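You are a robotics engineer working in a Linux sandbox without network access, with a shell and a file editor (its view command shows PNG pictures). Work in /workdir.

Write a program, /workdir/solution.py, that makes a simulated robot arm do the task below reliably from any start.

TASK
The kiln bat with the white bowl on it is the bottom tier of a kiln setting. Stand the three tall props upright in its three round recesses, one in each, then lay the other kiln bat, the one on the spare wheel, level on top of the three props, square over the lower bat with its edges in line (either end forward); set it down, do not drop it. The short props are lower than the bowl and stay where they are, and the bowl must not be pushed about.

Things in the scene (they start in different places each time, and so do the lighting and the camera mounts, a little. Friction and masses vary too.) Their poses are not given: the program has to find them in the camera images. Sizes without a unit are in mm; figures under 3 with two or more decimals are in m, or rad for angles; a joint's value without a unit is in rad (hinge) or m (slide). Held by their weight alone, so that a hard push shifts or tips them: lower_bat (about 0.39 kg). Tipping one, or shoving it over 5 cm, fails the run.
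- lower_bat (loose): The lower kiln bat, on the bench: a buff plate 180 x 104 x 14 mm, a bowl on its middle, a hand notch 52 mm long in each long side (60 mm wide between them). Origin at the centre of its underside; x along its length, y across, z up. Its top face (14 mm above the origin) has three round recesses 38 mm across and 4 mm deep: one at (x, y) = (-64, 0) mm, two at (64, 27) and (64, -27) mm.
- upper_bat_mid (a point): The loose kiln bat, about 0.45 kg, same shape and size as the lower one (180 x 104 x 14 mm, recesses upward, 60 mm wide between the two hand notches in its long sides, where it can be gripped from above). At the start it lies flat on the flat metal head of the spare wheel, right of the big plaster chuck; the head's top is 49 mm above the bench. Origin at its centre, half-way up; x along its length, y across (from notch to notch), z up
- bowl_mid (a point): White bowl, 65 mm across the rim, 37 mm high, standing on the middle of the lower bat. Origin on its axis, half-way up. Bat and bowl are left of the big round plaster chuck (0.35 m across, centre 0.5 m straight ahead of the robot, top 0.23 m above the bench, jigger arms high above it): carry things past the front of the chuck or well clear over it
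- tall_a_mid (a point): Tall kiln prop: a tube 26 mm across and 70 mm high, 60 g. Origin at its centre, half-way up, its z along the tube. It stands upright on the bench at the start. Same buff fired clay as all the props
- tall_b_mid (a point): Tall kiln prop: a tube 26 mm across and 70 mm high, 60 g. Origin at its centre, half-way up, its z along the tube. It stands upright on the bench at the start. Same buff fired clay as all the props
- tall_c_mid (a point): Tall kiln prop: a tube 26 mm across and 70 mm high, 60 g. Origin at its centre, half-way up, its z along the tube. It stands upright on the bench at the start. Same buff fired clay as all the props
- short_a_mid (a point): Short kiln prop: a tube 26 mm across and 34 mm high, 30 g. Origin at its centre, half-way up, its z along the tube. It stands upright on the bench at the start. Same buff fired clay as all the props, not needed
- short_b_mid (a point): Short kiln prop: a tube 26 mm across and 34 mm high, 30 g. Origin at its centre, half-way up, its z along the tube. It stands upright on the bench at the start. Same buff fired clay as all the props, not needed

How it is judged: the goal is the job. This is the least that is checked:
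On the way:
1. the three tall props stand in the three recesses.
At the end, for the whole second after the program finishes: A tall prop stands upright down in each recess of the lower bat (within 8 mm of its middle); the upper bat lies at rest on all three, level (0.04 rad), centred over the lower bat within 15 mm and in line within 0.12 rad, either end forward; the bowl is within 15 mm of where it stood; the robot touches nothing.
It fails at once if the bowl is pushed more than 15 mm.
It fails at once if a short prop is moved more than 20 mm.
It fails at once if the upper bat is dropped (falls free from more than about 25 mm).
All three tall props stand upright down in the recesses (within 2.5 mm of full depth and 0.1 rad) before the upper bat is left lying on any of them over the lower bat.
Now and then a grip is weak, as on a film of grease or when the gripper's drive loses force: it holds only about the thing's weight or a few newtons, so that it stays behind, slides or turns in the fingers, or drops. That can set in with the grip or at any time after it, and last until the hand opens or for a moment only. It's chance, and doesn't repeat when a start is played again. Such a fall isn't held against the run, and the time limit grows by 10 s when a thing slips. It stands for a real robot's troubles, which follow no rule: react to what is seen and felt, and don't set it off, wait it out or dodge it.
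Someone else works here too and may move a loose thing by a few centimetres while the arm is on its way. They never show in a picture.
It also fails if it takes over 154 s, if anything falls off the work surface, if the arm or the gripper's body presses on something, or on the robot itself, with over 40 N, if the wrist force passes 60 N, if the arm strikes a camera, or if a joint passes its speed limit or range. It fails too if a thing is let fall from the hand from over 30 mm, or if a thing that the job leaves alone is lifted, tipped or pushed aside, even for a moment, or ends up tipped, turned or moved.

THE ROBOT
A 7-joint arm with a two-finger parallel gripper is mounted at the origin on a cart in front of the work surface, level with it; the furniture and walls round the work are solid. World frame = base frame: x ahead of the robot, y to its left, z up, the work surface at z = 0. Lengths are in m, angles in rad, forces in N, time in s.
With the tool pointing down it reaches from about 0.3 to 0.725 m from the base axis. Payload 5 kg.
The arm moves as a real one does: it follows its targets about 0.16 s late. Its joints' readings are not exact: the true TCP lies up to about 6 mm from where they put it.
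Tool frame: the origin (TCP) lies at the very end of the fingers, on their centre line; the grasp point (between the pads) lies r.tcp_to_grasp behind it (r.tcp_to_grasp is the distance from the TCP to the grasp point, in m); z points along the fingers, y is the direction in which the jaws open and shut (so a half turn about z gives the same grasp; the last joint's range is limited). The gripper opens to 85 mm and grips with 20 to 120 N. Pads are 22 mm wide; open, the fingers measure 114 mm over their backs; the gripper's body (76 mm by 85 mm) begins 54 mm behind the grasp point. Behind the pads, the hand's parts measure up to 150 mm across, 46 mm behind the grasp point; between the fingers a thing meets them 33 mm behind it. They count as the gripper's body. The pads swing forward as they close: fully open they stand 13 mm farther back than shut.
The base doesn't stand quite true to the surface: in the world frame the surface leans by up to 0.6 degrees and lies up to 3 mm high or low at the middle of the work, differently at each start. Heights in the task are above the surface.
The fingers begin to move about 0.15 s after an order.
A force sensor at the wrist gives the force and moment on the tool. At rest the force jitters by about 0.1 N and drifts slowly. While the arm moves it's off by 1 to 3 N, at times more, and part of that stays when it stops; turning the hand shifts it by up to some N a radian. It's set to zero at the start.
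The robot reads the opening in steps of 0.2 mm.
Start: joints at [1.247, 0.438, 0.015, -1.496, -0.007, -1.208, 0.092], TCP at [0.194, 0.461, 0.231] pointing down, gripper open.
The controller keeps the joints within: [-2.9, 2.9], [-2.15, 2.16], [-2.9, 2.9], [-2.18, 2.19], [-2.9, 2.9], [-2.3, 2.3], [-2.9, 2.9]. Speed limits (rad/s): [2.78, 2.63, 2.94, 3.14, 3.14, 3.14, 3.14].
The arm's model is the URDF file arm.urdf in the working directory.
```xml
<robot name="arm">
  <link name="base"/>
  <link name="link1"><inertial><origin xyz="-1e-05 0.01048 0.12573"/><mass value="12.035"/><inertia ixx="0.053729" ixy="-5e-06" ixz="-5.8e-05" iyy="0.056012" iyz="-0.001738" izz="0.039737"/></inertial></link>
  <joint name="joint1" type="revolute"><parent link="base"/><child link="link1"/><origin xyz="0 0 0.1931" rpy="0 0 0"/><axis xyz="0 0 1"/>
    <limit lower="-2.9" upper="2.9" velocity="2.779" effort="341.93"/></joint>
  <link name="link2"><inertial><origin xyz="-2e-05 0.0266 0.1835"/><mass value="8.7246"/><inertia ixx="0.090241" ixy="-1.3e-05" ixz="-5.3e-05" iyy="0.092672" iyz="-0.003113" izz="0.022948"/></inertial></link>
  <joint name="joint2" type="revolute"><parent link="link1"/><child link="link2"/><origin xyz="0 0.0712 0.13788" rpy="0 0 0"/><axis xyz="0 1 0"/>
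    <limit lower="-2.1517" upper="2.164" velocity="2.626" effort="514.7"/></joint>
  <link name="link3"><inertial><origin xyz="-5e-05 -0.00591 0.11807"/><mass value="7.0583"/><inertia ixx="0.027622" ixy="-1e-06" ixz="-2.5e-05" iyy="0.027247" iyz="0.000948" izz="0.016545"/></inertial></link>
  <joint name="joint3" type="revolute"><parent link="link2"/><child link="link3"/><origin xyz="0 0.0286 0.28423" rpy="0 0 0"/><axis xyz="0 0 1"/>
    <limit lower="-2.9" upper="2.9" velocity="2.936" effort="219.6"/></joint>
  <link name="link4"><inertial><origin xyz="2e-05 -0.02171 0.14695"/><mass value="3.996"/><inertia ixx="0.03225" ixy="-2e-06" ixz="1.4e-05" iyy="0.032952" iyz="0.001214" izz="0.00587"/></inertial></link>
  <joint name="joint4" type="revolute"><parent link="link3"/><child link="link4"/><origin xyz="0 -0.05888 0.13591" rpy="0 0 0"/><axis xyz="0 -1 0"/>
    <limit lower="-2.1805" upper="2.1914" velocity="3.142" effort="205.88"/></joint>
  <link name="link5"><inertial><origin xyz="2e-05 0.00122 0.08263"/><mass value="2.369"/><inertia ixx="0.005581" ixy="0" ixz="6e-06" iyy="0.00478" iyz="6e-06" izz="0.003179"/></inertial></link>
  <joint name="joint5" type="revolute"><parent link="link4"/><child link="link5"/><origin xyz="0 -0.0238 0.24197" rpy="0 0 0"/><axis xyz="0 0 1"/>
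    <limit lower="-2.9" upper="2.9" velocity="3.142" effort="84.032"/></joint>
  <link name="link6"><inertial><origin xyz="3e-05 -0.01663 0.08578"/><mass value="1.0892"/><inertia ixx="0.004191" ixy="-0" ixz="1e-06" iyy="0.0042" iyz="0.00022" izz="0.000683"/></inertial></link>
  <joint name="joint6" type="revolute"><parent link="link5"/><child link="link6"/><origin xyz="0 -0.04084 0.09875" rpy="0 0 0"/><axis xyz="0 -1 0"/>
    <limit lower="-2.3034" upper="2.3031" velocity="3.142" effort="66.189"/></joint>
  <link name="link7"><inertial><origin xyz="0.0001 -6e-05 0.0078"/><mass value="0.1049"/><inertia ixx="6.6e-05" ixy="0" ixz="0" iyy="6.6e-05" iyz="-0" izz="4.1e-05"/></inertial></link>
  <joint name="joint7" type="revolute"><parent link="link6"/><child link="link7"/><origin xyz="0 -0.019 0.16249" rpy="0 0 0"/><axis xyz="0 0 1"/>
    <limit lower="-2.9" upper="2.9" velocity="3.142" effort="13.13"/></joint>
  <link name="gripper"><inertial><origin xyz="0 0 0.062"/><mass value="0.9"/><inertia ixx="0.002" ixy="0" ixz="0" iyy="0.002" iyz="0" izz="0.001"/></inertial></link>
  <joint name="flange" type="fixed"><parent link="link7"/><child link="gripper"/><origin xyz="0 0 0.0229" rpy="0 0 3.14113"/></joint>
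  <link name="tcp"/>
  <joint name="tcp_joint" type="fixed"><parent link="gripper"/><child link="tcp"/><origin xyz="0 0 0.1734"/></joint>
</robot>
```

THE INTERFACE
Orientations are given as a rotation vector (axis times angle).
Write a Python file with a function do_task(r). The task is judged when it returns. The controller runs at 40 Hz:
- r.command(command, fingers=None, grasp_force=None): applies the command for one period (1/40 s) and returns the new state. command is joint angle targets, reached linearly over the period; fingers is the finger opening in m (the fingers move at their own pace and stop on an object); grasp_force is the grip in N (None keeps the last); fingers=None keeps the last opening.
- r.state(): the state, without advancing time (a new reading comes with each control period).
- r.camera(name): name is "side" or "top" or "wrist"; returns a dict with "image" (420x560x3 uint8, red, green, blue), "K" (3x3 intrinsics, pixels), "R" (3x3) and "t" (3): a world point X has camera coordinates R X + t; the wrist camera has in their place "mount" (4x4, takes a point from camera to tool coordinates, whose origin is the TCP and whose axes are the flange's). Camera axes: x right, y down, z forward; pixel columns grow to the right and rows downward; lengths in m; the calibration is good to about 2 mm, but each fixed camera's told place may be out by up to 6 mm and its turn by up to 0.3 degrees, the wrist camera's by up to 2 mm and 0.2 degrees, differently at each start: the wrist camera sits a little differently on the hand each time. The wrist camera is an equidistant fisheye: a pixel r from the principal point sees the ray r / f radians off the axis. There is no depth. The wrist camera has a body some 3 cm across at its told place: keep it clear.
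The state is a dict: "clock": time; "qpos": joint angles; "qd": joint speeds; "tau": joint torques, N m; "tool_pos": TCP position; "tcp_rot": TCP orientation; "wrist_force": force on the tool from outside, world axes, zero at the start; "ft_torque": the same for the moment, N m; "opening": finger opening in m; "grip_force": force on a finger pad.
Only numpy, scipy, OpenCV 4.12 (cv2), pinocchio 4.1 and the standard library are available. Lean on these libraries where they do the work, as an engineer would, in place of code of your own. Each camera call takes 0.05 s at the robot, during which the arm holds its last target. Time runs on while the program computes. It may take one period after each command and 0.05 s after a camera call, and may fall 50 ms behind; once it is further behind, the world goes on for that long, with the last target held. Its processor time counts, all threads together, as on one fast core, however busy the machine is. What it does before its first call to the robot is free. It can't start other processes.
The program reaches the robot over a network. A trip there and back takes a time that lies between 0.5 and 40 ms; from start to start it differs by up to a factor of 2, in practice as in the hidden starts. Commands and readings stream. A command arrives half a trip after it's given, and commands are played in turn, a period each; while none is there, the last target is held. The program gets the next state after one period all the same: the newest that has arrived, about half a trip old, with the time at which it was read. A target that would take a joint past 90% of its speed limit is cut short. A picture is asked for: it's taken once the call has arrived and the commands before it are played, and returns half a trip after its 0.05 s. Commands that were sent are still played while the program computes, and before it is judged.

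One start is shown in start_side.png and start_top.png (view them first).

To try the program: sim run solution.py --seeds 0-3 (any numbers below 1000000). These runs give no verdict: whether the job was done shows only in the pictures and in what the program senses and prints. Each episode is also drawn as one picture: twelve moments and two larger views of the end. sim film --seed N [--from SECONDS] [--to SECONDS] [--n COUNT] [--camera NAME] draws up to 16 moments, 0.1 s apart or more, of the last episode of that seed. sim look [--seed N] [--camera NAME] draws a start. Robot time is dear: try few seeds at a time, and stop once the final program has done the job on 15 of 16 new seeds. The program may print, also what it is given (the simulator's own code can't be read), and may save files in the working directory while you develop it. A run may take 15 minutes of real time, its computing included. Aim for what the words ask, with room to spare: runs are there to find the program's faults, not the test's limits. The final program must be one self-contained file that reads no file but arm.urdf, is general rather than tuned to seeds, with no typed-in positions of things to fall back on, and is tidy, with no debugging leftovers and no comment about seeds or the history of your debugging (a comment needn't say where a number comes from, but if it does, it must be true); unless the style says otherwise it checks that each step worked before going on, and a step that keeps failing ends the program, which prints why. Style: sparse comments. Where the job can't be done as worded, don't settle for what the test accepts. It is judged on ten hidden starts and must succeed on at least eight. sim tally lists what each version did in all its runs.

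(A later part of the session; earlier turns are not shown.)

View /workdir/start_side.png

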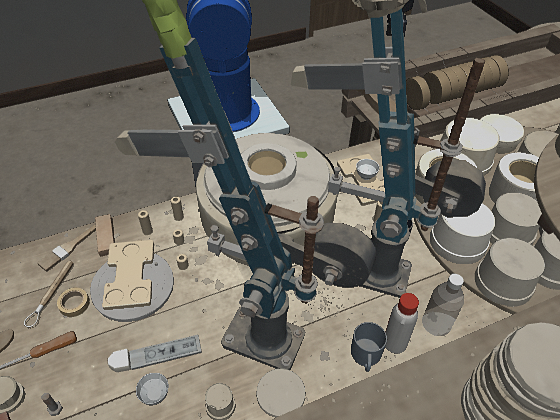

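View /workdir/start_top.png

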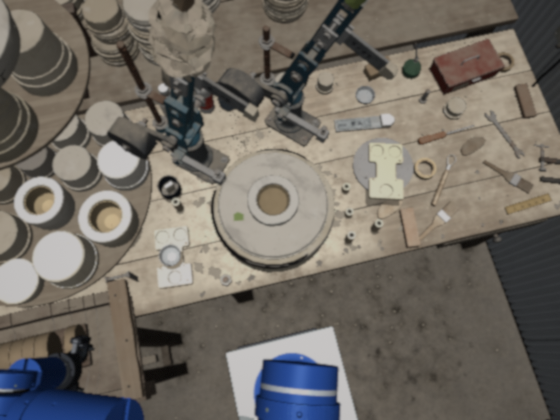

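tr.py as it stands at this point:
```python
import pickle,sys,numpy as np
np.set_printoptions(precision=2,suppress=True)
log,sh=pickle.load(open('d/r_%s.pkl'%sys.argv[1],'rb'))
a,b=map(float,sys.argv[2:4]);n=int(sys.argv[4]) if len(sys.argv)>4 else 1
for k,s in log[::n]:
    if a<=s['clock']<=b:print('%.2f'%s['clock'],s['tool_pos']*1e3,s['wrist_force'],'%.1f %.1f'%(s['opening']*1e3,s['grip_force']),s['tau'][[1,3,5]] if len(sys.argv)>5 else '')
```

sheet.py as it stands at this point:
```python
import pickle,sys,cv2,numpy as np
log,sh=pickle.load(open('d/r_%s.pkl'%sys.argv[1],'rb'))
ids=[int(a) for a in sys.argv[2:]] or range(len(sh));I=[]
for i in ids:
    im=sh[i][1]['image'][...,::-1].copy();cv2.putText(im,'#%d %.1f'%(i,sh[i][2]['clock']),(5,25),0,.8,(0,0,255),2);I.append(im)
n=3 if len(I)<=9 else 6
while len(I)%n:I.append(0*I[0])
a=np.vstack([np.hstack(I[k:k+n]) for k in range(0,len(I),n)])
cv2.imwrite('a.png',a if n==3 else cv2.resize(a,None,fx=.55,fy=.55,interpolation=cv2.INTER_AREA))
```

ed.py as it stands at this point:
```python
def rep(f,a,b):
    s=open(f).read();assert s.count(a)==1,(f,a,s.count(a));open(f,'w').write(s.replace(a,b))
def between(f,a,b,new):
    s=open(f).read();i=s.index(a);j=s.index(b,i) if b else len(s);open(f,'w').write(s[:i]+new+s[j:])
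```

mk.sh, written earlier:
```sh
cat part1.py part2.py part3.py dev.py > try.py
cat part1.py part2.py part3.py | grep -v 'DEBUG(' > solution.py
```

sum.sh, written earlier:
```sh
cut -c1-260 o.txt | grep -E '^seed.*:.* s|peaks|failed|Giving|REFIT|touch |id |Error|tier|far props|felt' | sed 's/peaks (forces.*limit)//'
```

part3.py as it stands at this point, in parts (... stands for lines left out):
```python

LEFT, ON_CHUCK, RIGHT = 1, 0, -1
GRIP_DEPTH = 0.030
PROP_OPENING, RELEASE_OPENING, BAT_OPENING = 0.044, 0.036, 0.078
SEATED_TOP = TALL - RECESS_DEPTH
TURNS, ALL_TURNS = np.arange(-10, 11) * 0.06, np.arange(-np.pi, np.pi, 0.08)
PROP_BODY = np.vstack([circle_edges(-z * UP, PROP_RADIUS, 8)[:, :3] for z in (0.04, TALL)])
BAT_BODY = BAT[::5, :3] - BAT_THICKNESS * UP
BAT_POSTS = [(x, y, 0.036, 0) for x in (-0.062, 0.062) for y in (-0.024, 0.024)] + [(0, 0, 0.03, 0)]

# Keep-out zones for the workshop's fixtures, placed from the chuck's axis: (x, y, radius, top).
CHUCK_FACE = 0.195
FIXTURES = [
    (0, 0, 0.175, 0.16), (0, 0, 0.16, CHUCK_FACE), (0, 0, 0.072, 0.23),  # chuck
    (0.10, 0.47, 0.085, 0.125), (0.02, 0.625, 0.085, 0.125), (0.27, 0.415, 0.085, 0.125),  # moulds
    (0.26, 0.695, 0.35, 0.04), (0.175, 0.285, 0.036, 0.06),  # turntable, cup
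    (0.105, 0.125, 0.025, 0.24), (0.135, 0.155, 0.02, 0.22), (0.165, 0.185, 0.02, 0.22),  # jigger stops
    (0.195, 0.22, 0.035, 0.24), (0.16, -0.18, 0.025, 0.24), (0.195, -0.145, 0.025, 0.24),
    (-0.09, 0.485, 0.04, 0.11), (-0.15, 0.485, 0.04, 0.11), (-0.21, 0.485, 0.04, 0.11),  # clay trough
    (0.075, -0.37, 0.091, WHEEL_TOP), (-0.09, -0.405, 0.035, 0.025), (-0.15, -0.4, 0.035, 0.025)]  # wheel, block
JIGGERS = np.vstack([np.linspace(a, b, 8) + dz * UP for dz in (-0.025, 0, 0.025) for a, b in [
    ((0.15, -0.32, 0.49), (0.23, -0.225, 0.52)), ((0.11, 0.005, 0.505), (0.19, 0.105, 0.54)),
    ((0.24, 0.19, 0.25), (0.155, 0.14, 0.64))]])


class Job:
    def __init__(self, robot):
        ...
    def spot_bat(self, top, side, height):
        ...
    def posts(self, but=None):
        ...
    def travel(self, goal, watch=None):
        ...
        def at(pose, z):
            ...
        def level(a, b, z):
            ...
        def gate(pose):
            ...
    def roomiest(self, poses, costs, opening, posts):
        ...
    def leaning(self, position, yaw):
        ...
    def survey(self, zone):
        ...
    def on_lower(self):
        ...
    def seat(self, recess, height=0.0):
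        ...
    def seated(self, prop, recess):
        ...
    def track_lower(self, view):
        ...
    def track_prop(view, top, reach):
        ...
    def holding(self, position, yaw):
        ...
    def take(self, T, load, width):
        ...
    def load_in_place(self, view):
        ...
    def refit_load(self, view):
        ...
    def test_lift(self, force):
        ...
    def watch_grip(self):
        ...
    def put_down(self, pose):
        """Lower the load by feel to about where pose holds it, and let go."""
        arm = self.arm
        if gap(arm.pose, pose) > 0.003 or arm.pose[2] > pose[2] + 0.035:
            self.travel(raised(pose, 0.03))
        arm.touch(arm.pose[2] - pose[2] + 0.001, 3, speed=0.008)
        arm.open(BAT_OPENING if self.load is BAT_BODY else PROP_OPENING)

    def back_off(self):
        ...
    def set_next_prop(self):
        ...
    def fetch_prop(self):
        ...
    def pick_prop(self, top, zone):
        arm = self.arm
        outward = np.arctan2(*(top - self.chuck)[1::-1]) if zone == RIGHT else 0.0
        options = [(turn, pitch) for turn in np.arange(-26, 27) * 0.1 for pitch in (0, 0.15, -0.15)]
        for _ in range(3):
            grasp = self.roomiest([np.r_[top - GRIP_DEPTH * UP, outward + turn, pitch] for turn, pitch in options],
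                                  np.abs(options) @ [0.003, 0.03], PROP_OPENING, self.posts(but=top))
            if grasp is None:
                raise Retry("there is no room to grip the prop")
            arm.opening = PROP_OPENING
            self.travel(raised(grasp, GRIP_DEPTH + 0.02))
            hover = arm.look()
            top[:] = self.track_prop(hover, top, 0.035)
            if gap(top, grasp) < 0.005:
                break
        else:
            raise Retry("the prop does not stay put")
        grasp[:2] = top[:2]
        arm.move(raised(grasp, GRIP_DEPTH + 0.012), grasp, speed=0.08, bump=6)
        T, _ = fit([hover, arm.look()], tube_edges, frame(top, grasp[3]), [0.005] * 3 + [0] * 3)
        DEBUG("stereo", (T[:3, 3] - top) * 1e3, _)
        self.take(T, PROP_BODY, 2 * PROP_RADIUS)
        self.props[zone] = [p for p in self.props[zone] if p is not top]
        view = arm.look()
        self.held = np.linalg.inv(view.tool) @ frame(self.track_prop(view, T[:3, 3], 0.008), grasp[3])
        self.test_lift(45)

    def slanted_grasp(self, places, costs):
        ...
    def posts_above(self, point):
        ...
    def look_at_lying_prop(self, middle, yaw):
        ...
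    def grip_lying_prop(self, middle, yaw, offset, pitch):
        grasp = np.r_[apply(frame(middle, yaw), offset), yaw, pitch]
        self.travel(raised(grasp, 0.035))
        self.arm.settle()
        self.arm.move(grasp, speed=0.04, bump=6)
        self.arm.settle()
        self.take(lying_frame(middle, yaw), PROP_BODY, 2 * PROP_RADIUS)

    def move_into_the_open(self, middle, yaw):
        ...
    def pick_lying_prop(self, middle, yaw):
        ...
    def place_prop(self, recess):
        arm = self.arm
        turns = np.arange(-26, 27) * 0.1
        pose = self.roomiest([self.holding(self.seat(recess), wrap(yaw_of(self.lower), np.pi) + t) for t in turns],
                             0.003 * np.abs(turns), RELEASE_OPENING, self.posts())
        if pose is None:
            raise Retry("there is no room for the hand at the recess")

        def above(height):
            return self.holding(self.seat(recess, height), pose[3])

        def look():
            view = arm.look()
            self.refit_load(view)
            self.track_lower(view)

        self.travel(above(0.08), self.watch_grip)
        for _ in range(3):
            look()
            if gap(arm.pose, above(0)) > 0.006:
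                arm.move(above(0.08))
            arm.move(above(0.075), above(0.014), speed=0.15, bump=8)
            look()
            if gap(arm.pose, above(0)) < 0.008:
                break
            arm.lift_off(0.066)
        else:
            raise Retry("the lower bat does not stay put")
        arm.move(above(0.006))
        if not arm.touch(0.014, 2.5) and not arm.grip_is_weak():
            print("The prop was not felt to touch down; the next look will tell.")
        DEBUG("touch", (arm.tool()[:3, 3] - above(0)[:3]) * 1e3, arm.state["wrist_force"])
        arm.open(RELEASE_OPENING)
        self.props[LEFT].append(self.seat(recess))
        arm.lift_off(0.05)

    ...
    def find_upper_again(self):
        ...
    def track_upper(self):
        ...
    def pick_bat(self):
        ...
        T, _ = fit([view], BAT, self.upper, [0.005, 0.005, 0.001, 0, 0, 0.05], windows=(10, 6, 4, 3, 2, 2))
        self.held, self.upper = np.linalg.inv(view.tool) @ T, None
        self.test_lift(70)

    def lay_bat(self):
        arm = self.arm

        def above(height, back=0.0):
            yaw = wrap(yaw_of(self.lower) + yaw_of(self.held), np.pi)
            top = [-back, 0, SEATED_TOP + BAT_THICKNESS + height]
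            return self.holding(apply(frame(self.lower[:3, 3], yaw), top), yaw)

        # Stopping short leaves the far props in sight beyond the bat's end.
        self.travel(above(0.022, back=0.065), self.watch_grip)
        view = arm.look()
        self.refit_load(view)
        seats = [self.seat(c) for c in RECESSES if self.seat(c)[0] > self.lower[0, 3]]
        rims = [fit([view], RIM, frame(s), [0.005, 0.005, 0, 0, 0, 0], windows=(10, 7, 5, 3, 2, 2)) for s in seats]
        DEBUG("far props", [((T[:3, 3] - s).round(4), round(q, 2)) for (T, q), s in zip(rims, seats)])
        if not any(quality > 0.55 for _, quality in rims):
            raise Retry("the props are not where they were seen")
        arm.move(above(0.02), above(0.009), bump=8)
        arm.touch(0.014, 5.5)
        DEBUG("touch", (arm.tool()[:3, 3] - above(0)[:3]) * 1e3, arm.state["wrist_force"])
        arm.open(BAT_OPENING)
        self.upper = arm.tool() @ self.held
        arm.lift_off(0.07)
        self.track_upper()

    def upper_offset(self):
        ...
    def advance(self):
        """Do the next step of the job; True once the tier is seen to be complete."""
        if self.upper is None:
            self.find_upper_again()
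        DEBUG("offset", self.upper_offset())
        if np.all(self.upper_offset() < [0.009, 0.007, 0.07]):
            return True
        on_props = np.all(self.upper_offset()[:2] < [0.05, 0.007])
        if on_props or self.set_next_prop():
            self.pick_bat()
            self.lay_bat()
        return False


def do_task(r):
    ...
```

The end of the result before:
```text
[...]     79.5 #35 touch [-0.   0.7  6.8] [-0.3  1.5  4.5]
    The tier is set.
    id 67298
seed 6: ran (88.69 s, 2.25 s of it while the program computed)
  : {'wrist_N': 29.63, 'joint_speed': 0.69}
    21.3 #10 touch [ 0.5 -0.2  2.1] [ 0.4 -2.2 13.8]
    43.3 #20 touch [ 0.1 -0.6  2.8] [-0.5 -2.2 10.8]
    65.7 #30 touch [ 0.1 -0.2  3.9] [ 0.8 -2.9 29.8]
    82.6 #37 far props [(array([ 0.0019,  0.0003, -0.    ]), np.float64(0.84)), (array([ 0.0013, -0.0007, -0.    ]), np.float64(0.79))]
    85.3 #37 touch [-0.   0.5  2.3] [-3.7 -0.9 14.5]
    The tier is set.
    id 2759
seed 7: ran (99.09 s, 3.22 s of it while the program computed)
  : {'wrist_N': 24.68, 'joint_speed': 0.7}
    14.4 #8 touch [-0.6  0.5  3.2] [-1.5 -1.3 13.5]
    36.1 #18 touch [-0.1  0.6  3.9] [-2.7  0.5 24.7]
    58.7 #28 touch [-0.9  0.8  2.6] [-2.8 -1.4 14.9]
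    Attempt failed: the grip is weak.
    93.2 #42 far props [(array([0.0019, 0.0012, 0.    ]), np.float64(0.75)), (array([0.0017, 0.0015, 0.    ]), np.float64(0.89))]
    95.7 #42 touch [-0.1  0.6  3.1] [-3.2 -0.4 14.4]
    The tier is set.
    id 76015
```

```bash
cd /workdir; grep -B48 'id 67298' o.txt | cut -c1-170; python3 tr.py 67298 71.5 80.5 8; grep -B26 'id 76015' o.txt | cut -c1-170; python3 sheet.py 67298 33 34 35 36 28 30
```

View /workdir/a.png

```text
    20.1 #10 props 1 [[526, 265, 76]]
    20.2 #10 lower [0.4557 0.2652 0.0101] -0.4113 0.8448
    20.2 #10 on lower [[64.8, 27.5, 13.0, 66.0]]
    25.4 #12 props -1 [[392, -363, 33], [540, -307, 66], [469, -297, 32], [381, -275, 69]]
    25.4 #12 pose [  540.3  -306.5    36.1 -1379.6     0. ] 0.021
    26.7 #13 prop [-1.1 -0.1  0. ] 0.8088
    28.2 #14 stereo [-0.2 -1.5  3.2] 0.8906
    29.0 #14 grip 0.0253 21.3495
    29.4 #15 prop [-0.018  -0.1009  0.    ] 0.6909
    30.4 #16 inhand [-0.1747  0.1818  0.1643  0.4101  0.3204  0.0006] 0.7103 44.126
    30.4 #16 pose [  503.4   215.9    43.3 -1211.3    -0.7] 0.0104
    34.8 #17 inhand [-0.3  0.1  0.1 -0.1 -1.2 -0. ] 0.7605 44.2104
    34.8 #17 lower [0.4733 0.2376 0.    ] 0.9186 0.9124
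    36.1 #18 inhand [-0.4  0.1  0.1 -0.4 -1.4  0. ] 0.7594 44.2102
    36.1 #18 lower [-0.0762 -0.0332  0.    ] 0.9092 0.6395
    37.6 #18 touch [-0.1  0.2  2.5] [-1.1  0.7 14. ]
    38.9 #18 offset [0.6959 0.0271 0.235 ]
    43.1 #20 props 1 [[527, 265, 74], [504, 215, 78]]
    43.2 #20 lower [0.4558 0.2651 0.0094] -0.4096 0.8648
    43.2 #20 on lower [[65.1, 27.7, 13.0, 65.1], [64.1, -26.7, 13.0, 68.3]]
    48.4 #22 props -1 [[392, -363, 33], [469, -297, 32], [381, -275, 69]]
    48.4 #22 pose [  381.4  -274.7    39.2 -2054.6     0. ] 0.022
    49.9 #23 prop [-0.3365  0.3858  0.    ] 0.9119
    51.4 #24 stereo [-0.7 -1.3  3.4] 0.9474
    52.2 #24 grip 0.0253 21.2837
    52.6 #25 prop [-0.0605  0.2764  0.    ] 0.7875
    53.6 #26 inhand [ 0.3 -0.1  0.1  0.2  2.3 -0. ] 0.8656 44.1233
    53.6 #26 pose [ 396.6  291.1   42.3 -409.6   -0.5] 0.024
    57.6 #27 inhand [ 0.3658 -0.0861  0.0113 -0.0625 -0.2692 -0.0001] 0.9207 44.5016
    57.7 #27 lower [ 1.2 -0.1  0. ] 0.9145 0.9326
    58.9 #28 inhand [ 0.3 -0.1  0.2 -0.   4.   0. ] 0.8588 44.5009
    59.0 #28 lower [ 0.9 -0.3  0. ] 0.6907 0.7139
    60.1 #28 touch [0.1 0.3 5.7] [-4.5 -5.2 55.4]
    61.4 #28 offset [0.6949 0.0264 0.2336]
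    65.1 #30 props 1 [[399, 291, 81], [526, 265, 77], [504, 216, 80]]
    65.2 #30 lower [0.4562 0.2652 0.0091] -0.4089 0.8599
    65.2 #30 on lower [[-63.0, 0.8, 13.0, 72.2], [64.4, 27.5, 13.0, 67.7], [63.2, -26.4, 13.0, 71.1]]
    68.7 #31 upper [ 0.558  -0.426   0.0622] -0.1626 0.9125 0.0
    69.7 #32 upper [ 0.5577 -0.426   0.0614] -0.165 0.9172 -0.14
    72.0 #32 grip 0.0595 29.317
    73.6 #34 inhand [ 0.8  0.1 -1.  -3.8 11.7  0.1] 0.7983 82.019
    77.7 #35 inhand [-0.2  0.2 -0.4  0.1  0.9 -1.3] 0.236 82.0885
    77.8 #35 REFIT [  0.5   0.7  -1.8   0.8 202.1  -0. ] 0.7211
    77.8 #35 far props [(array([ 0.0027, -0.0001,  0.    ]), np.float64(0.69)), (array([ 0.0021, -0.0011,  0.    ]), np.float64(0.67))]
    79.5 #35 touch [-0.   0.7  6.8] [-0.3  1.5  4.5]
    81.5 #36 upper [0.454  0.266  0.0907] -0.4174 0.9151 -0.3433
    81.5 #36 offset [0.0024 0.0017 0.0085]
    The tier is set.
    id 67298
71.50 [ 557.79 -425.54   46.6 ] [ 0.15  0.42 -0.04] 72.3 0.0 
71.70 [ 557.79 -425.57   46.62] [-0.41 -0.78  1.11] 62.7 0.7 
71.90 [ 557.75 -426.16   46.88] [-2.91 -0.76 24.97] 59.5 23.7 
72.10 [ 557.77 -426.12   46.83] [-0.24 -0.57 19.38] 59.5 29.3 
72.30 [ 557.76 -426.12   46.83] [ 0.   -0.82 19.35] 59.5 29.3 
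72.58 [ 557.77 -426.12   46.83] [ 0.04 -0.61 19.24] 59.5 29.3 
72.78 [ 557.76 -426.12   46.84] [-0.   -0.62 19.18] 59.5 29.3 
72.98 [ 557.44 -425.83   46.84] [ 2.16 -0.87 17.17] 59.5 28.8 
73.18 [ 554.7  -423.57   48.64] [ 0.5   0.03 -2.38] 59.3 24.2 
73.38 [ 556.75 -424.86   57.83] [ 0.15  0.31 -5.39] 57.8 82.0 
73.67 [ 557.46 -425.31   60.83] [ 0.02  0.64 -5.44] 57.8 82.0 
73.87 [ 557.11 -424.93   63.69] [-0.4   0.73 -5.71] 57.8 82.0 
74.07 [ 556.2  -424.23   75.5 ] [ 1.31 -0.49 -5.7 ] 57.8 82.0 
74.27 [ 532.52 -409.13   99.46] [ 1.03  0.94 -5.53] 57.8 82.0 
74.47 [ 497.44 -390.46  149.64] [ 0.12 -0.71 -6.73] 57.8 82.0 
74.67 [ 456.79 -367.27  205.89] [-0.17  0.21 -4.43] 57.8 82.0 
74.87 [ 424.2  -341.88  247.19] [-0.81 -0.26 -4.75] 57.8 82.1 
75.07 [ 408.2  -299.36  263.26] [-0.25 -0.04 -5.16] 57.8 82.1 
75.27 [ 405.66 -234.83  263.89] [ 0.33 -0.54 -6.06] 57.8 82.1 
75.47 [ 406.21 -149.43  264.45] [-1.17 -0.45 -6.24] 57.8 82.1 
75.67 [407.39 -52.03 265.53] [-0.1  -1.49 -6.05] 57.8 82.1 
75.87 [408.72  44.54 266.75] [ 0.94  2.15 -5.11] 57.8 82.0 
76.07 [408.   125.63 267.34] [ 0.31  0.91 -4.48] 57.8 82.1 
76.27 [407.59 181.73 265.93] [ 0.5   0.24 -5.49] 57.8 82.1 
76.47 [404.82 213.73 254.77] [-2.04 -0.61 -5.48] 57.8 82.1 
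76.67 [406.32 244.16 221.81] [ 0.76  0.68 -5.24] 57.8 82.1 
76.87 [401.37 269.74 173.95] [-0.76  0.94 -6.12] 57.8 82.1 
77.07 [398.46 286.93 141.07] [ 0.89  1.3  -5.79] 57.8 82.1 
77.27 [397.87 291.48 115.73] [ 0.69 -1.34  3.41] 57.8 83.1 
77.47 [396.06 289.69  98.32] [-0.18 -7.69 -7.65] 57.8 81.6 
77.81 [395.69 289.51  96.42] [-1.02 -9.1  -4.12] 57.8 82.1 
78.01 [398.59 289.13  96.81] [-1.77 -4.4  -5.72] 57.8 81.9 
78.21 [420.84 282.15  98.37] [-0.86  0.92 -4.7 ] 57.8 81.8 
78.41 [445.81 271.    97.12] [ 0.39  0.48 -6.06] 57.8 81.8 
78.61 [455.61 267.84  91.59] [ 0.28  1.26 -5.45] 57.8 81.8 
78.81 [456.59 265.16  84.79] [-0.49  0.61 -4.26] 57.8 82.1 
79.01 [457.74 264.98  84.92] [-0.27  0.53 -3.85] 57.8 82.1 
79.21 [457.8  264.78  84.58] [ 0.14  1.15 -2.11] 57.8 82.2 
79.41 [457.84 264.7   83.04] [-0.13  1.37  2.92] 57.8 82.9 
79.61 [457.79 264.61  82.63] [-0.04  1.38  4.41] 57.8 83.1 
79.81 [457.77 264.57  82.6 ] [ 0.1   0.78 -0.07] 74.0 0.0 
80.01 [457.64 264.57  82.54] [0.26 0.86 0.21] 78.0 0.0 
80.21 [455.38 261.96  83.39] [ 0.04  0.75 -0.47] 78.0 0.0 
80.41 [457.71 262.36  90.65] [-0.08  0.86  0.02] 78.0 0.0 
    57.2 #28 inhand [0.0723 0.0427 0.1147 0.0423 0.6504 0.0008] 0.7315 44.4935
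    57.3 #28 lower [ 0.7273 -0.0436  0.    ] 0.7675 0.7521
    58.7 #28 touch [-0.9  0.8  2.6] [-2.8 -1.4 14.9]
    59.9 #28 offset [0.7166 0.03   0.0605]
    63.2 #30 props 1 [[497, 239, 80], [380, 297, 81], [511, 291, 81]]
    63.3 #30 lower [0.4429 0.2798 0.0129] -0.252 0.9172
    63.3 #30 on lower [[62.8, -26.2, 13.0, 67.1], [-64.9, 0.6, 13.0, 68.5], [63.0, 27.3, 13.0, 67.6]]
    66.7 #31 upper [ 0.5556 -0.427   0.0592] -0.3032 0.9518 0.0
    67.8 #32 upper [ 0.555  -0.4272  0.059 ] -0.3056 0.9055 -0.1
    70.0 #32 grip 0.0598 12.3872
    Attempt failed: the grip is weak.
    76.1 #35 upper again [ 0.5549 -0.4258  0.058 ] -0.3065 0.8745
    76.1 #35 offset [0.7145 0.0349 0.0545]
    80.7 #37 props 1 [[497, 239, 79], [380, 297, 81], [511, 291, 79]]
    80.8 #37 lower [0.4428 0.2797 0.0127] -0.2527 0.8795
    80.8 #37 on lower [[63.1, -26.1, 13.0, 66.5], [-65.0, 0.6, 13.0, 68.4], [63.3, 27.6, 13.0, 66.7]]
    84.2 #38 upper [ 0.556  -0.426   0.0592] -0.3039 0.9287 0.0
    85.2 #39 upper [ 0.5553 -0.4264  0.0591] -0.3057 0.8747 -0.1
    87.5 #39 grip 0.0595 24.6363
    89.0 #41 inhand [ 0.1 -0.3 -0.3 -2.7 15.4  3.2] 0.9066 81.1916
    93.2 #42 inhand [ 0.2 -0.7 -0.4  3.9 17.1  8.3] 0.8378 81.2406
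    93.2 #42 far props [(array([0.0019, 0.0012, 0.    ]), np.float64(0.75)), (array([0.0017, 0.0015, 0.    ]), np.float64(0.89))]
    95.7 #42 touch [-0.1  0.6  3.1] [-3.2 -0.4 14.4]
    97.7 #43 upper [0.4419 0.2793 0.095 ] -0.2424 0.8825 -0.1005
    97.7 #43 offset [0.001  0.0024 0.0103]
    The tier is set.
    id 76015
```

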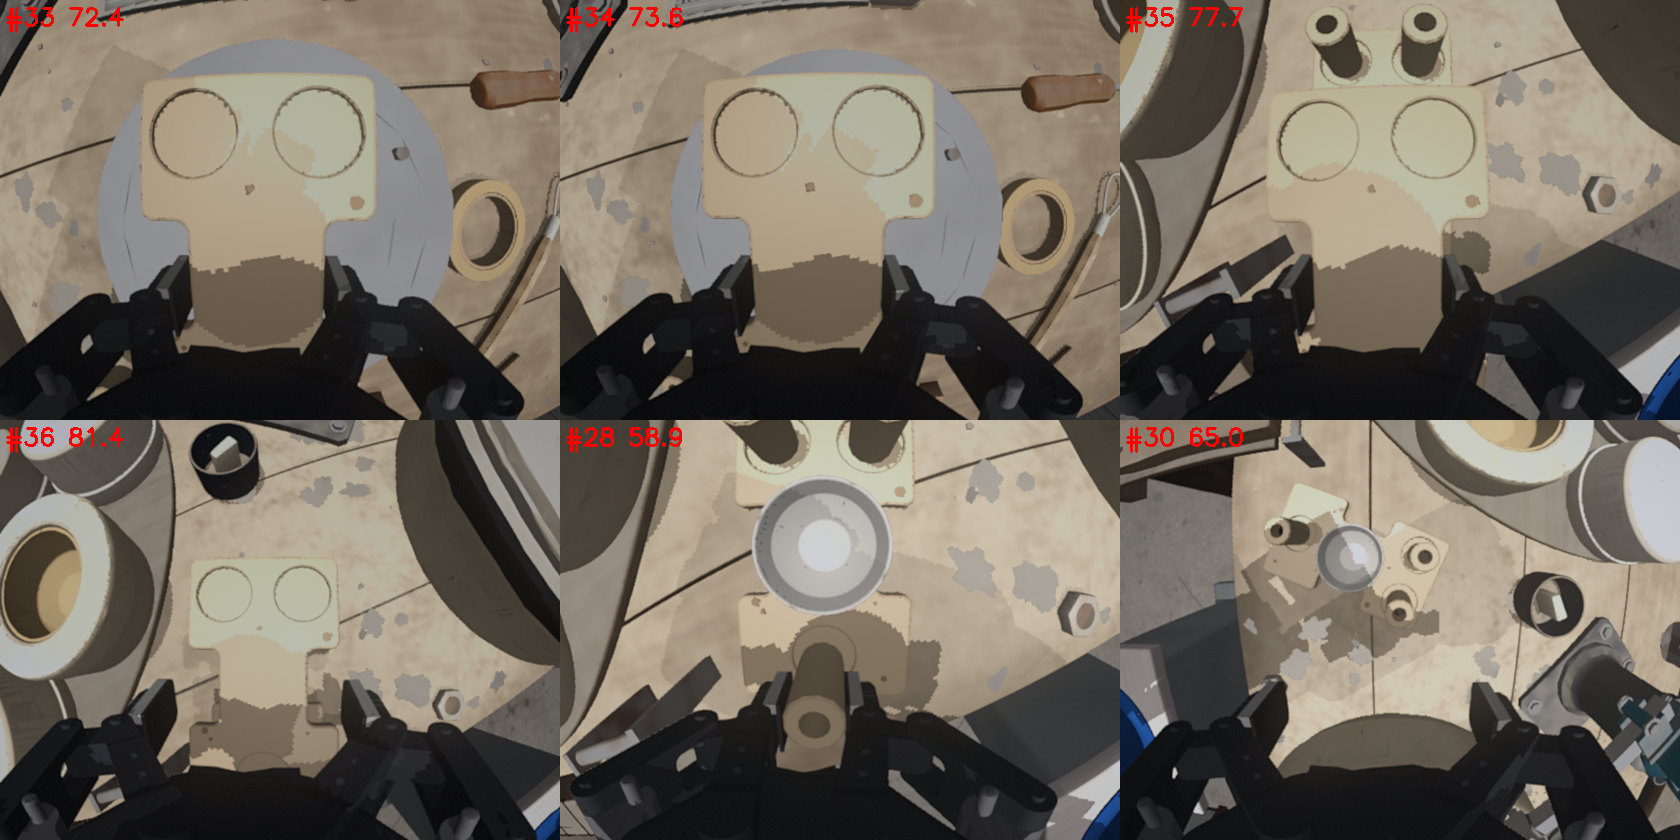

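```bash
cd /workdir; grep -E 'stereo|touch' o.txt | cut -c1-70; cat > v5.py <<'E'
exec(open('t3.py').read().split('for f in')[0])
o=pickle.load(open(sorted(glob.glob('d/p1*'))[0],'rb'));v=V(*o['w'][0]);s,c=pickle.load(open(sorted(glob.glob('d/p0*'))[0],'rb'));w=V(c['wrist'],s)
rows=[]
for z in(.07,.12):
  row=[]
  for u in (v,w,View(o['top'])):
    X,Y=np.meshgrid(np.arange(.53,.28,-.0005),np.arange(.55,.28,-.0005),indexing='ij')
    im=cv2.remap(u.image,u.project(np.dstack([X,Y,0*X+z])).astype('f'),None,cv2.INTER_CUBIC)[...,::-1].copy()
    for x in np.arange(.3,.53,.05):
        for y in np.arange(.3,.55,.05):
            p=(int((.55-y)*2e3),int((.53-x)*2e3));cv2.circle(im,p,2,(0,0,255),-1);cv2.putText(im,'%.2f,%.2f'%(x,y),p,0,.4,(0,0,255))
    row.append(im)
  rows.append(np.hstack(row))
cv2.imwrite('a.png',np.vstack(rows))
E
python3 v5.py
```

View /workdir/a.png

```text
    12.7 #7 stereo [-0.1227  0.0584  0.061 ] 0.7855
    22.5 #11 touch [ 0.0805  0.1577 -0.7179] [-0.5 -4.2 17.6]
    35.7 #17 stereo [ 0.3  0.7 -0.8] 0.7912
    45.2 #21 touch [-0.2  0.8 -0.8] [-2.5  0.2 16.5]
    58.7 #27 stereo [-0.0271  0.2995 -0.3563] 0.769
    68.4 #31 touch [-0.2778  0.276  -0.3171] [-3.3 -0.2 21.2]
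    88.3 #38 touch [0.  0.2 1.9] [-4.1  1.9 16.3]
    7.6 #4 stereo [ 0.3 -0.3  1.2] 0.7879
    15.2 #8 touch [-0.1  0.3  2.3] [-1.9  0.2 12.6]
    28.2 #14 stereo [-0.2 -1.5  3.2] 0.8906
    37.6 #18 touch [-0.1  0.2  2.5] [-1.1  0.7 14. ]
    51.4 #24 stereo [-0.7 -1.3  3.4] 0.9474
    60.1 #28 touch [0.1 0.3 5.7] [-4.5 -5.2 55.4]
    79.5 #35 touch [-0.   0.7  6.8] [-0.3  1.5  4.5]
    11.9 #6 stereo [-0.4 -1.3  3.3] 0.8819
    21.3 #10 touch [ 0.5 -0.2  2.1] [ 0.4 -2.2 13.8]
    34.2 #16 stereo [-0.4 -0.6  2. ] 0.923
    43.3 #20 touch [ 0.1 -0.6  2.8] [-0.5 -2.2 10.8]
    56.6 #26 stereo [-0.1 -1.1  2.7] 0.8881
    65.7 #30 touch [ 0.1 -0.2  3.9] [ 0.8 -2.9 29.8]
    85.3 #37 touch [-0.   0.5  2.3] [-3.7 -0.9 14.5]
    7.4 #4 stereo [-0.0095  0.1838  0.176 ] 0.9254
    14.4 #8 touch [-0.6  0.5  3.2] [-1.5 -1.3 13.5]
    27.2 #14 stereo [-1.1 -1.1  4.3] 0.8401
    36.1 #18 touch [-0.1  0.6  3.9] [-2.7  0.5 24.7]
    49.5 #24 stereo [ 0.1 -0.8  2.3] 0.751
    58.7 #28 touch [-0.9  0.8  2.6] [-2.8 -1.4 14.9]
    95.7 #42 touch [-0.1  0.6  3.1] [-3.2 -0.4 14.4]
```

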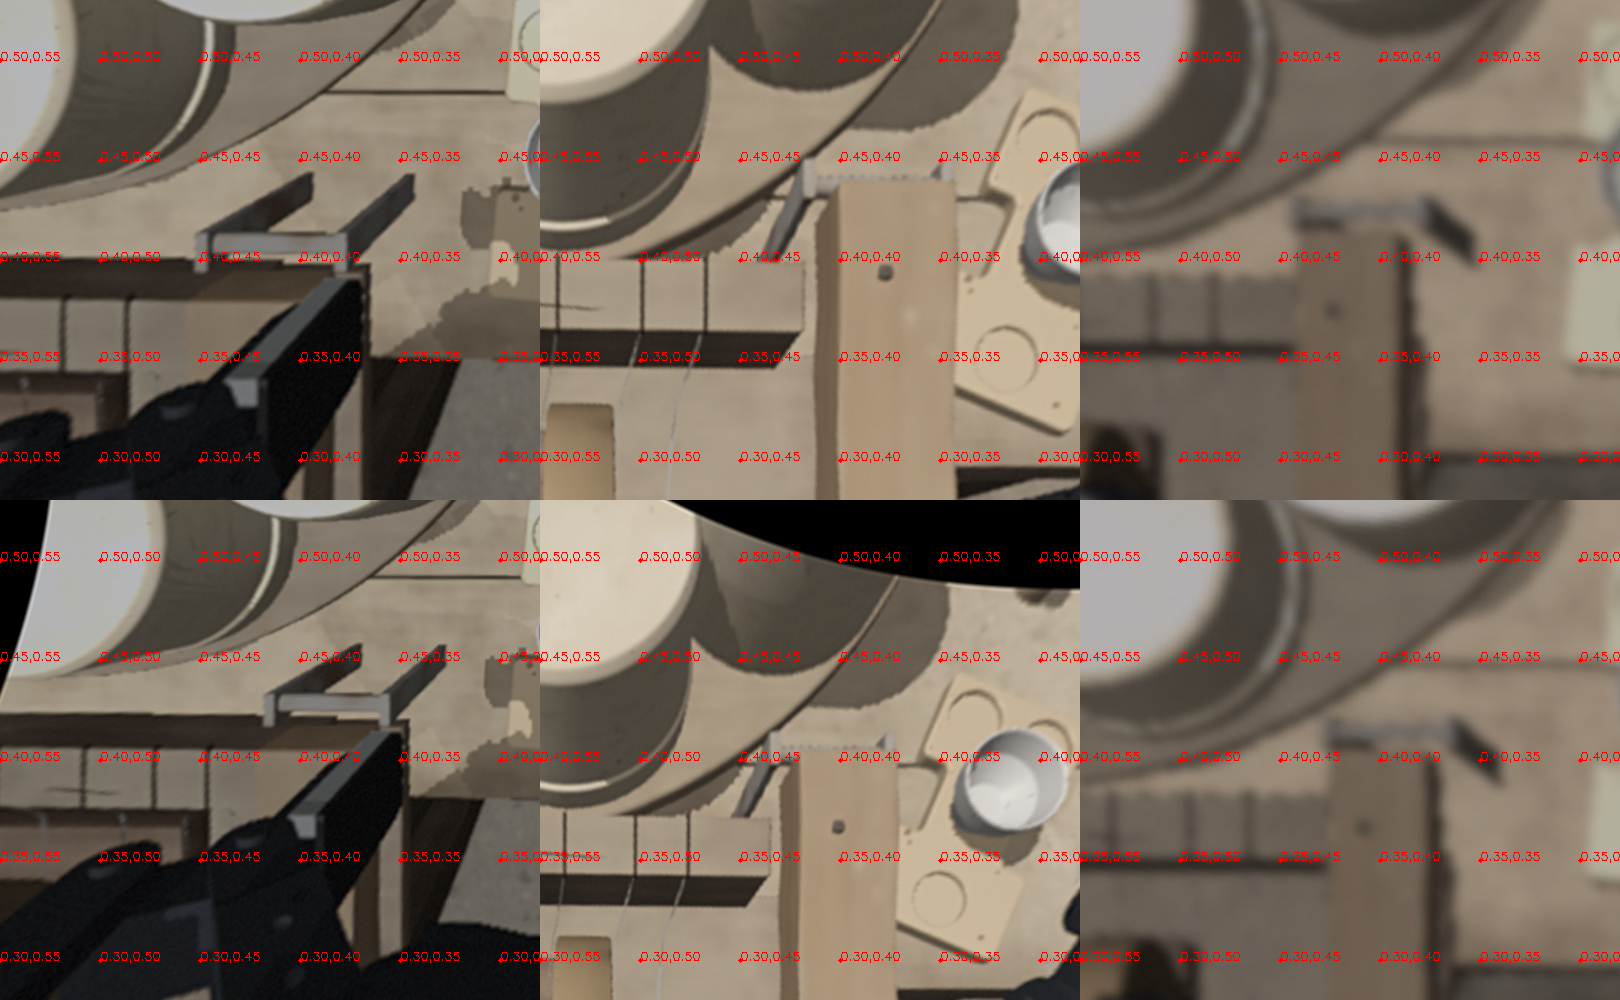

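```bash
cd /workdir; python3 - <<'E'
from ed import *
between('part3.py','    (-0.09, 0.485','    (0.075, -0.37','''    (-0.09, 0.445, 0.014, 0.125), *[(x, 0.465, 0.033, 0.125) for x in np.arange(-0.3, -0.1, 0.019)],  # clay trough
''')
between('part3.py','        T, _ = fit([hover, arm.look()]','        self.props[zone] = [p','''        arm.settle()
        self.take(frame(top, grasp[3]), PROP_BODY, 2 * PROP_RADIUS)
''')
rep('part3.py','self.track_prop(view, T[:3, 3], 0.008)','self.track_prop(view, top, 0.008)')
rep('part3.py','''            hover = arm.look()
            top[:] = self.track_prop(hover, top, 0.035)''','''            top[:] = self.track_prop(arm.look(), top, 0.035)''')
between('part3.py','        arm.move(above(0.006))','        DEBUG("touch"','''        arm.move(above(0.009), speed=0.03)
        arm.touch(0.015, 2.5)
''')
between('part3.py','        def above(height, back=0.0)','        view = arm.look()\n        self.refit_load(view)\n        seats','''        def above(height, back=0.0, aside=0.0):
            yaw = wrap(yaw_of(self.lower) + yaw_of(self.held), np.pi)
            top = [-back, aside, SEATED_TOP + BAT_THICKNESS + height]
            return self.holding(apply(frame(self.lower[:3, 3], yaw), top), yaw)

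        def sidestep(height, back, limit, enough):
            def merit(aside):
                outline = apply(tool_frame(above(height, back, aside)) @ self.held, BAT_BODY)
                return min(clearance(outline, self.fixtures), enough) - 0.1 * abs(aside)
            return max(np.linspace(-limit, limit, 13), key=merit)

        # Stopping short leaves the far props in sight beyond the bat's end.
        self.travel(above(0.022, 0.06, sidestep(0.022, 0.06, 0.06, 0.025)), self.watch_grip)
''')
rep('part3.py','''        arm.move(above(0.02), above(0.009), bump=8)
        arm.touch(0.014, 5.5)
''','''        aside = sidestep(0, 0, 0.006, 0.008)
        DEBUG("aside", aside)
        arm.move(above(0.02, 0, aside), above(0.012, 0, aside), bump=8)
        if not arm.touch(0.019, 5.5) and not arm.grip_is_weak():
            raise Retry("the upper bat did not meet the props")
''')
rep('part3.py','[0.009, 0.007, 0.07]','[0.011, 0.007, 0.07]')
rep('part3.py','BAT_BODY = BAT[::5, :3] - BAT_THICKNESS * UP','BAT_BODY = np.array([(x, y, -BAT_THICKNESS) for x in np.linspace(-0.09, 0.09, 10) for y in np.linspace(-0.052, 0.052, 6)])')
rep('part3.py','''        arm.open(BAT_OPENING if self.load is BAT_BODY else PROP_OPENING)
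''','''        if self.load is BAT_BODY:
            self.upper = tool_frame(pose) @ self.held
            self.upper = frame(self.upper[:3, 3], yaw_of(self.upper))
        arm.open(BAT_OPENING if self.load is BAT_BODY else PROP_OPENING)
''')
E
sed -i 's/|felt/|aside/' sum.sh; sh mk.sh && sim run try.py --seeds 8-15 > o.txt; sh sum.sh | sed 's/array//g;s/np.float64//g'
```

```text
seed 8: ran (85.98 s, 2.16 s of it while the program computed)
  : {'wrist_N': 21.43, 'joint_speed': 0.69}; upsets: ['tall_a was moved 16 mm at 27.0 s']
    16.4 #7 touch [ 0.0144 -0.4171  0.6068] [-2.2  0.5 14.5]
    39.1 #16 touch [-0.1  0.1  1. ] [ 0.  -0.3 14.1]
    63.0 #25 touch [-0.0156  0.3528 -0.287 ] [-0.4 -1.3 21.6]
    79.6 #32 far props [(([ 0.0023,  0.001 , -0.    ]), (0.67)), (([ 0.0022, -0.0006,  0.    ]), (0.79))]
    79.6 #32 aside 0.0
    82.6 #32 touch [0.1 0.3 3.7] [-3.3 -1.7 14.6]
    The tier is set.
    id 78616
seed 9: ran (85.58 s, 2.17 s of it while the program computed)
  : {'wrist_N': 18.56, 'joint_speed': 0.69}; upsets: ['tall_a was moved 22 mm at 5.0 s']
    17.1 #8 touch [-0.1125 -0.2247  0.4536] [-2.1 -0.6 13.9]
    39.5 #17 touch [0.4 0.1 2. ] [-0.8 -2.  12.6]
    62.4 #26 touch [0.5 0.3 1.5] [ 0.4  0.  18.3]
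    79.1 #33 far props [(([ 0.0015, -0.0005, -0.    ]), (0.91)), (([ 0.0026, -0.0011, -0.    ]), (0.81))]
    79.1 #33 aside 0.0
    82.2 #33 touch [-0.   0.6  2.9] [-3.5 -0.3 13.3]
    The tier is set.
    id 53046
seed 10: ran (85.89 s, 2.14 s of it while the program computed)
  : {'wrist_N': 18.23, 'joint_speed': 0.68}
    15.8 #7 touch [-0.1393  0.5649 -0.3255] [-1.2 -0.  13.6]
    39.0 #16 touch [-0.1754  0.2269  0.1505] [-0.1  1.9 10.1]
    62.5 #25 touch [ 0.1 -0.2  1.2] [ 0.9 -1.8 18.4]
    79.4 #32 far props [(([0.0029, 0.0024, 0.    ]), (0.72)), (([0.0022, 0.0004, 0.    ]), (0.88))]
    79.4 #32 aside 0.0
    82.5 #32 touch [-0.2  0.2  2.9] [-1.8 -0.9 14.8]
    The tier is set.
    id 16339
seed 11: ran (87.48 s, 2.15 s of it while the program computed)
  : {'wrist_N': 21.37, 'joint_speed': 0.7}
    16.6 #7 touch [ 0.1245 -0.6977  0.7901] [-3.5  0.8 14.1]
    39.7 #16 touch [ 0.5 -0.1  1.1] [-1.1  0.7 19.1]
    63.0 #25 touch [ 0.4 -0.4 -1.1] [-2.3 -0.2 21.6]
    80.9 #32 far props [(([-0.0015,  0.0011, -0.    ]), (0.95)), (([ 0.0001,  0.0006, -0.    ]), (0.87))]
    80.9 #32 aside 0.0
    84.1 #32 touch [0.  0.5 2.6] [-4.4  0.4 15.5]
    The tier is set.
    id 31931
seed 12: ran (94.12 s, 2.27 s of it while the program computed)
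  : {'wrist_N': 21.71, 'joint_speed': 0.71}
    22.6 #9 touch [ 0.2 -0.9  0.6] [-2.1  0.  14.5]
    45.9 #18 touch [ 0.8 -0.7  1.8] [-2.6  0.9 17. ]
    69.7 #27 touch [ 0.0943 -0.2621 -0.0915] [-1.2 -2.8 21.5]
    87.2 #34 far props [(([ 0.0034, -0.0007,  0.    ]), (0.87)), (([ 0.0036, -0.0016,  0.    ]), (0.82))]
    87.2 #34 aside 0.0
    90.7 #34 touch [ 0.5 -0.4  1.8] [-4.   0.3 14.1]
    The tier is set.
    id 82656
seed 13: ran (91.93 s, 2.39 s of it while the program computed)
  : {'wrist_N': 17.31, 'joint_speed': 0.69}; upsets: ['tall_a was moved 32 mm at 7.2 s']
    22.3 #9 touch [-0.1927  0.3486  0.587 ] [ 0.4 -0.3 11.5]
    45.3 #18 touch [-0.4  0.5 -2.3] [-0.3  0.4 13.9]
    68.6 #27 touch [-0.3073  0.176   0.446 ] [ 0.7 -1.7 17.3]
    85.5 #34 far props [(([ 0.0011, -0.0013, -0.    ]), (0.9)), (([ 0.0007, -0.0036, -0.    ]), (0.78))]
    85.5 #34 aside 0.0
    88.5 #34 touch [ 0.3 -0.4  3.2] [-2.8  0.5 10.9]
    The tier is set.
    id 97549
seed 14: ran (83.13 s, 2.21 s of it while the program computed)
  : {'wrist_N': 17.1, 'joint_speed': 0.68}
    16.0 #7 touch [ 0.6 -0.9 -0.1] [-2.7 -1.2 14.2]
    38.4 #16 touch [ 0.5 -0.1  1.9] [-1.4  0.1 13.9]
    61.1 #25 touch [0.4 0.1 2.1] [-0.5 -0.4 17.3]
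    77.3 #32 far props [(([0.0013, 0.0001, 0.    ]), (0.8)), (([ 0.001 , -0.0001, -0.    ]), (0.85))]
    77.3 #32 aside 0.0
    79.8 #32 touch [0.8 1.3 6.5] [-1.3  0.1  9.4]
    The tier is set.
    id 69982
seed 15: ran (86.83 s, 2.26 s of it while the program computed)
  : {'wrist_N': 18.78, 'joint_speed': 0.7}
    15.6 #7 touch [-0.5  0.4  0.8] [-1.3 -1.5 15.2]
    39.0 #16 touch [-0.3935  0.2217  0.3157] [-2.5  0.  16.4]
    62.9 #25 touch [-0.3877  0.1344  0.3676] [-2.4 -1.  18.7]
    80.3 #32 far props [(([0.0047, 0.002 , 0.    ]), (0.71)), (([0.0033, 0.0004, 0.    ]), (0.77))]
    80.3 #32 aside -0.001
    83.4 #32 touch [-0.6 -0.3  3.3] [-3.9  0.2 14.2]
    The tier is set.
    id 87665
```

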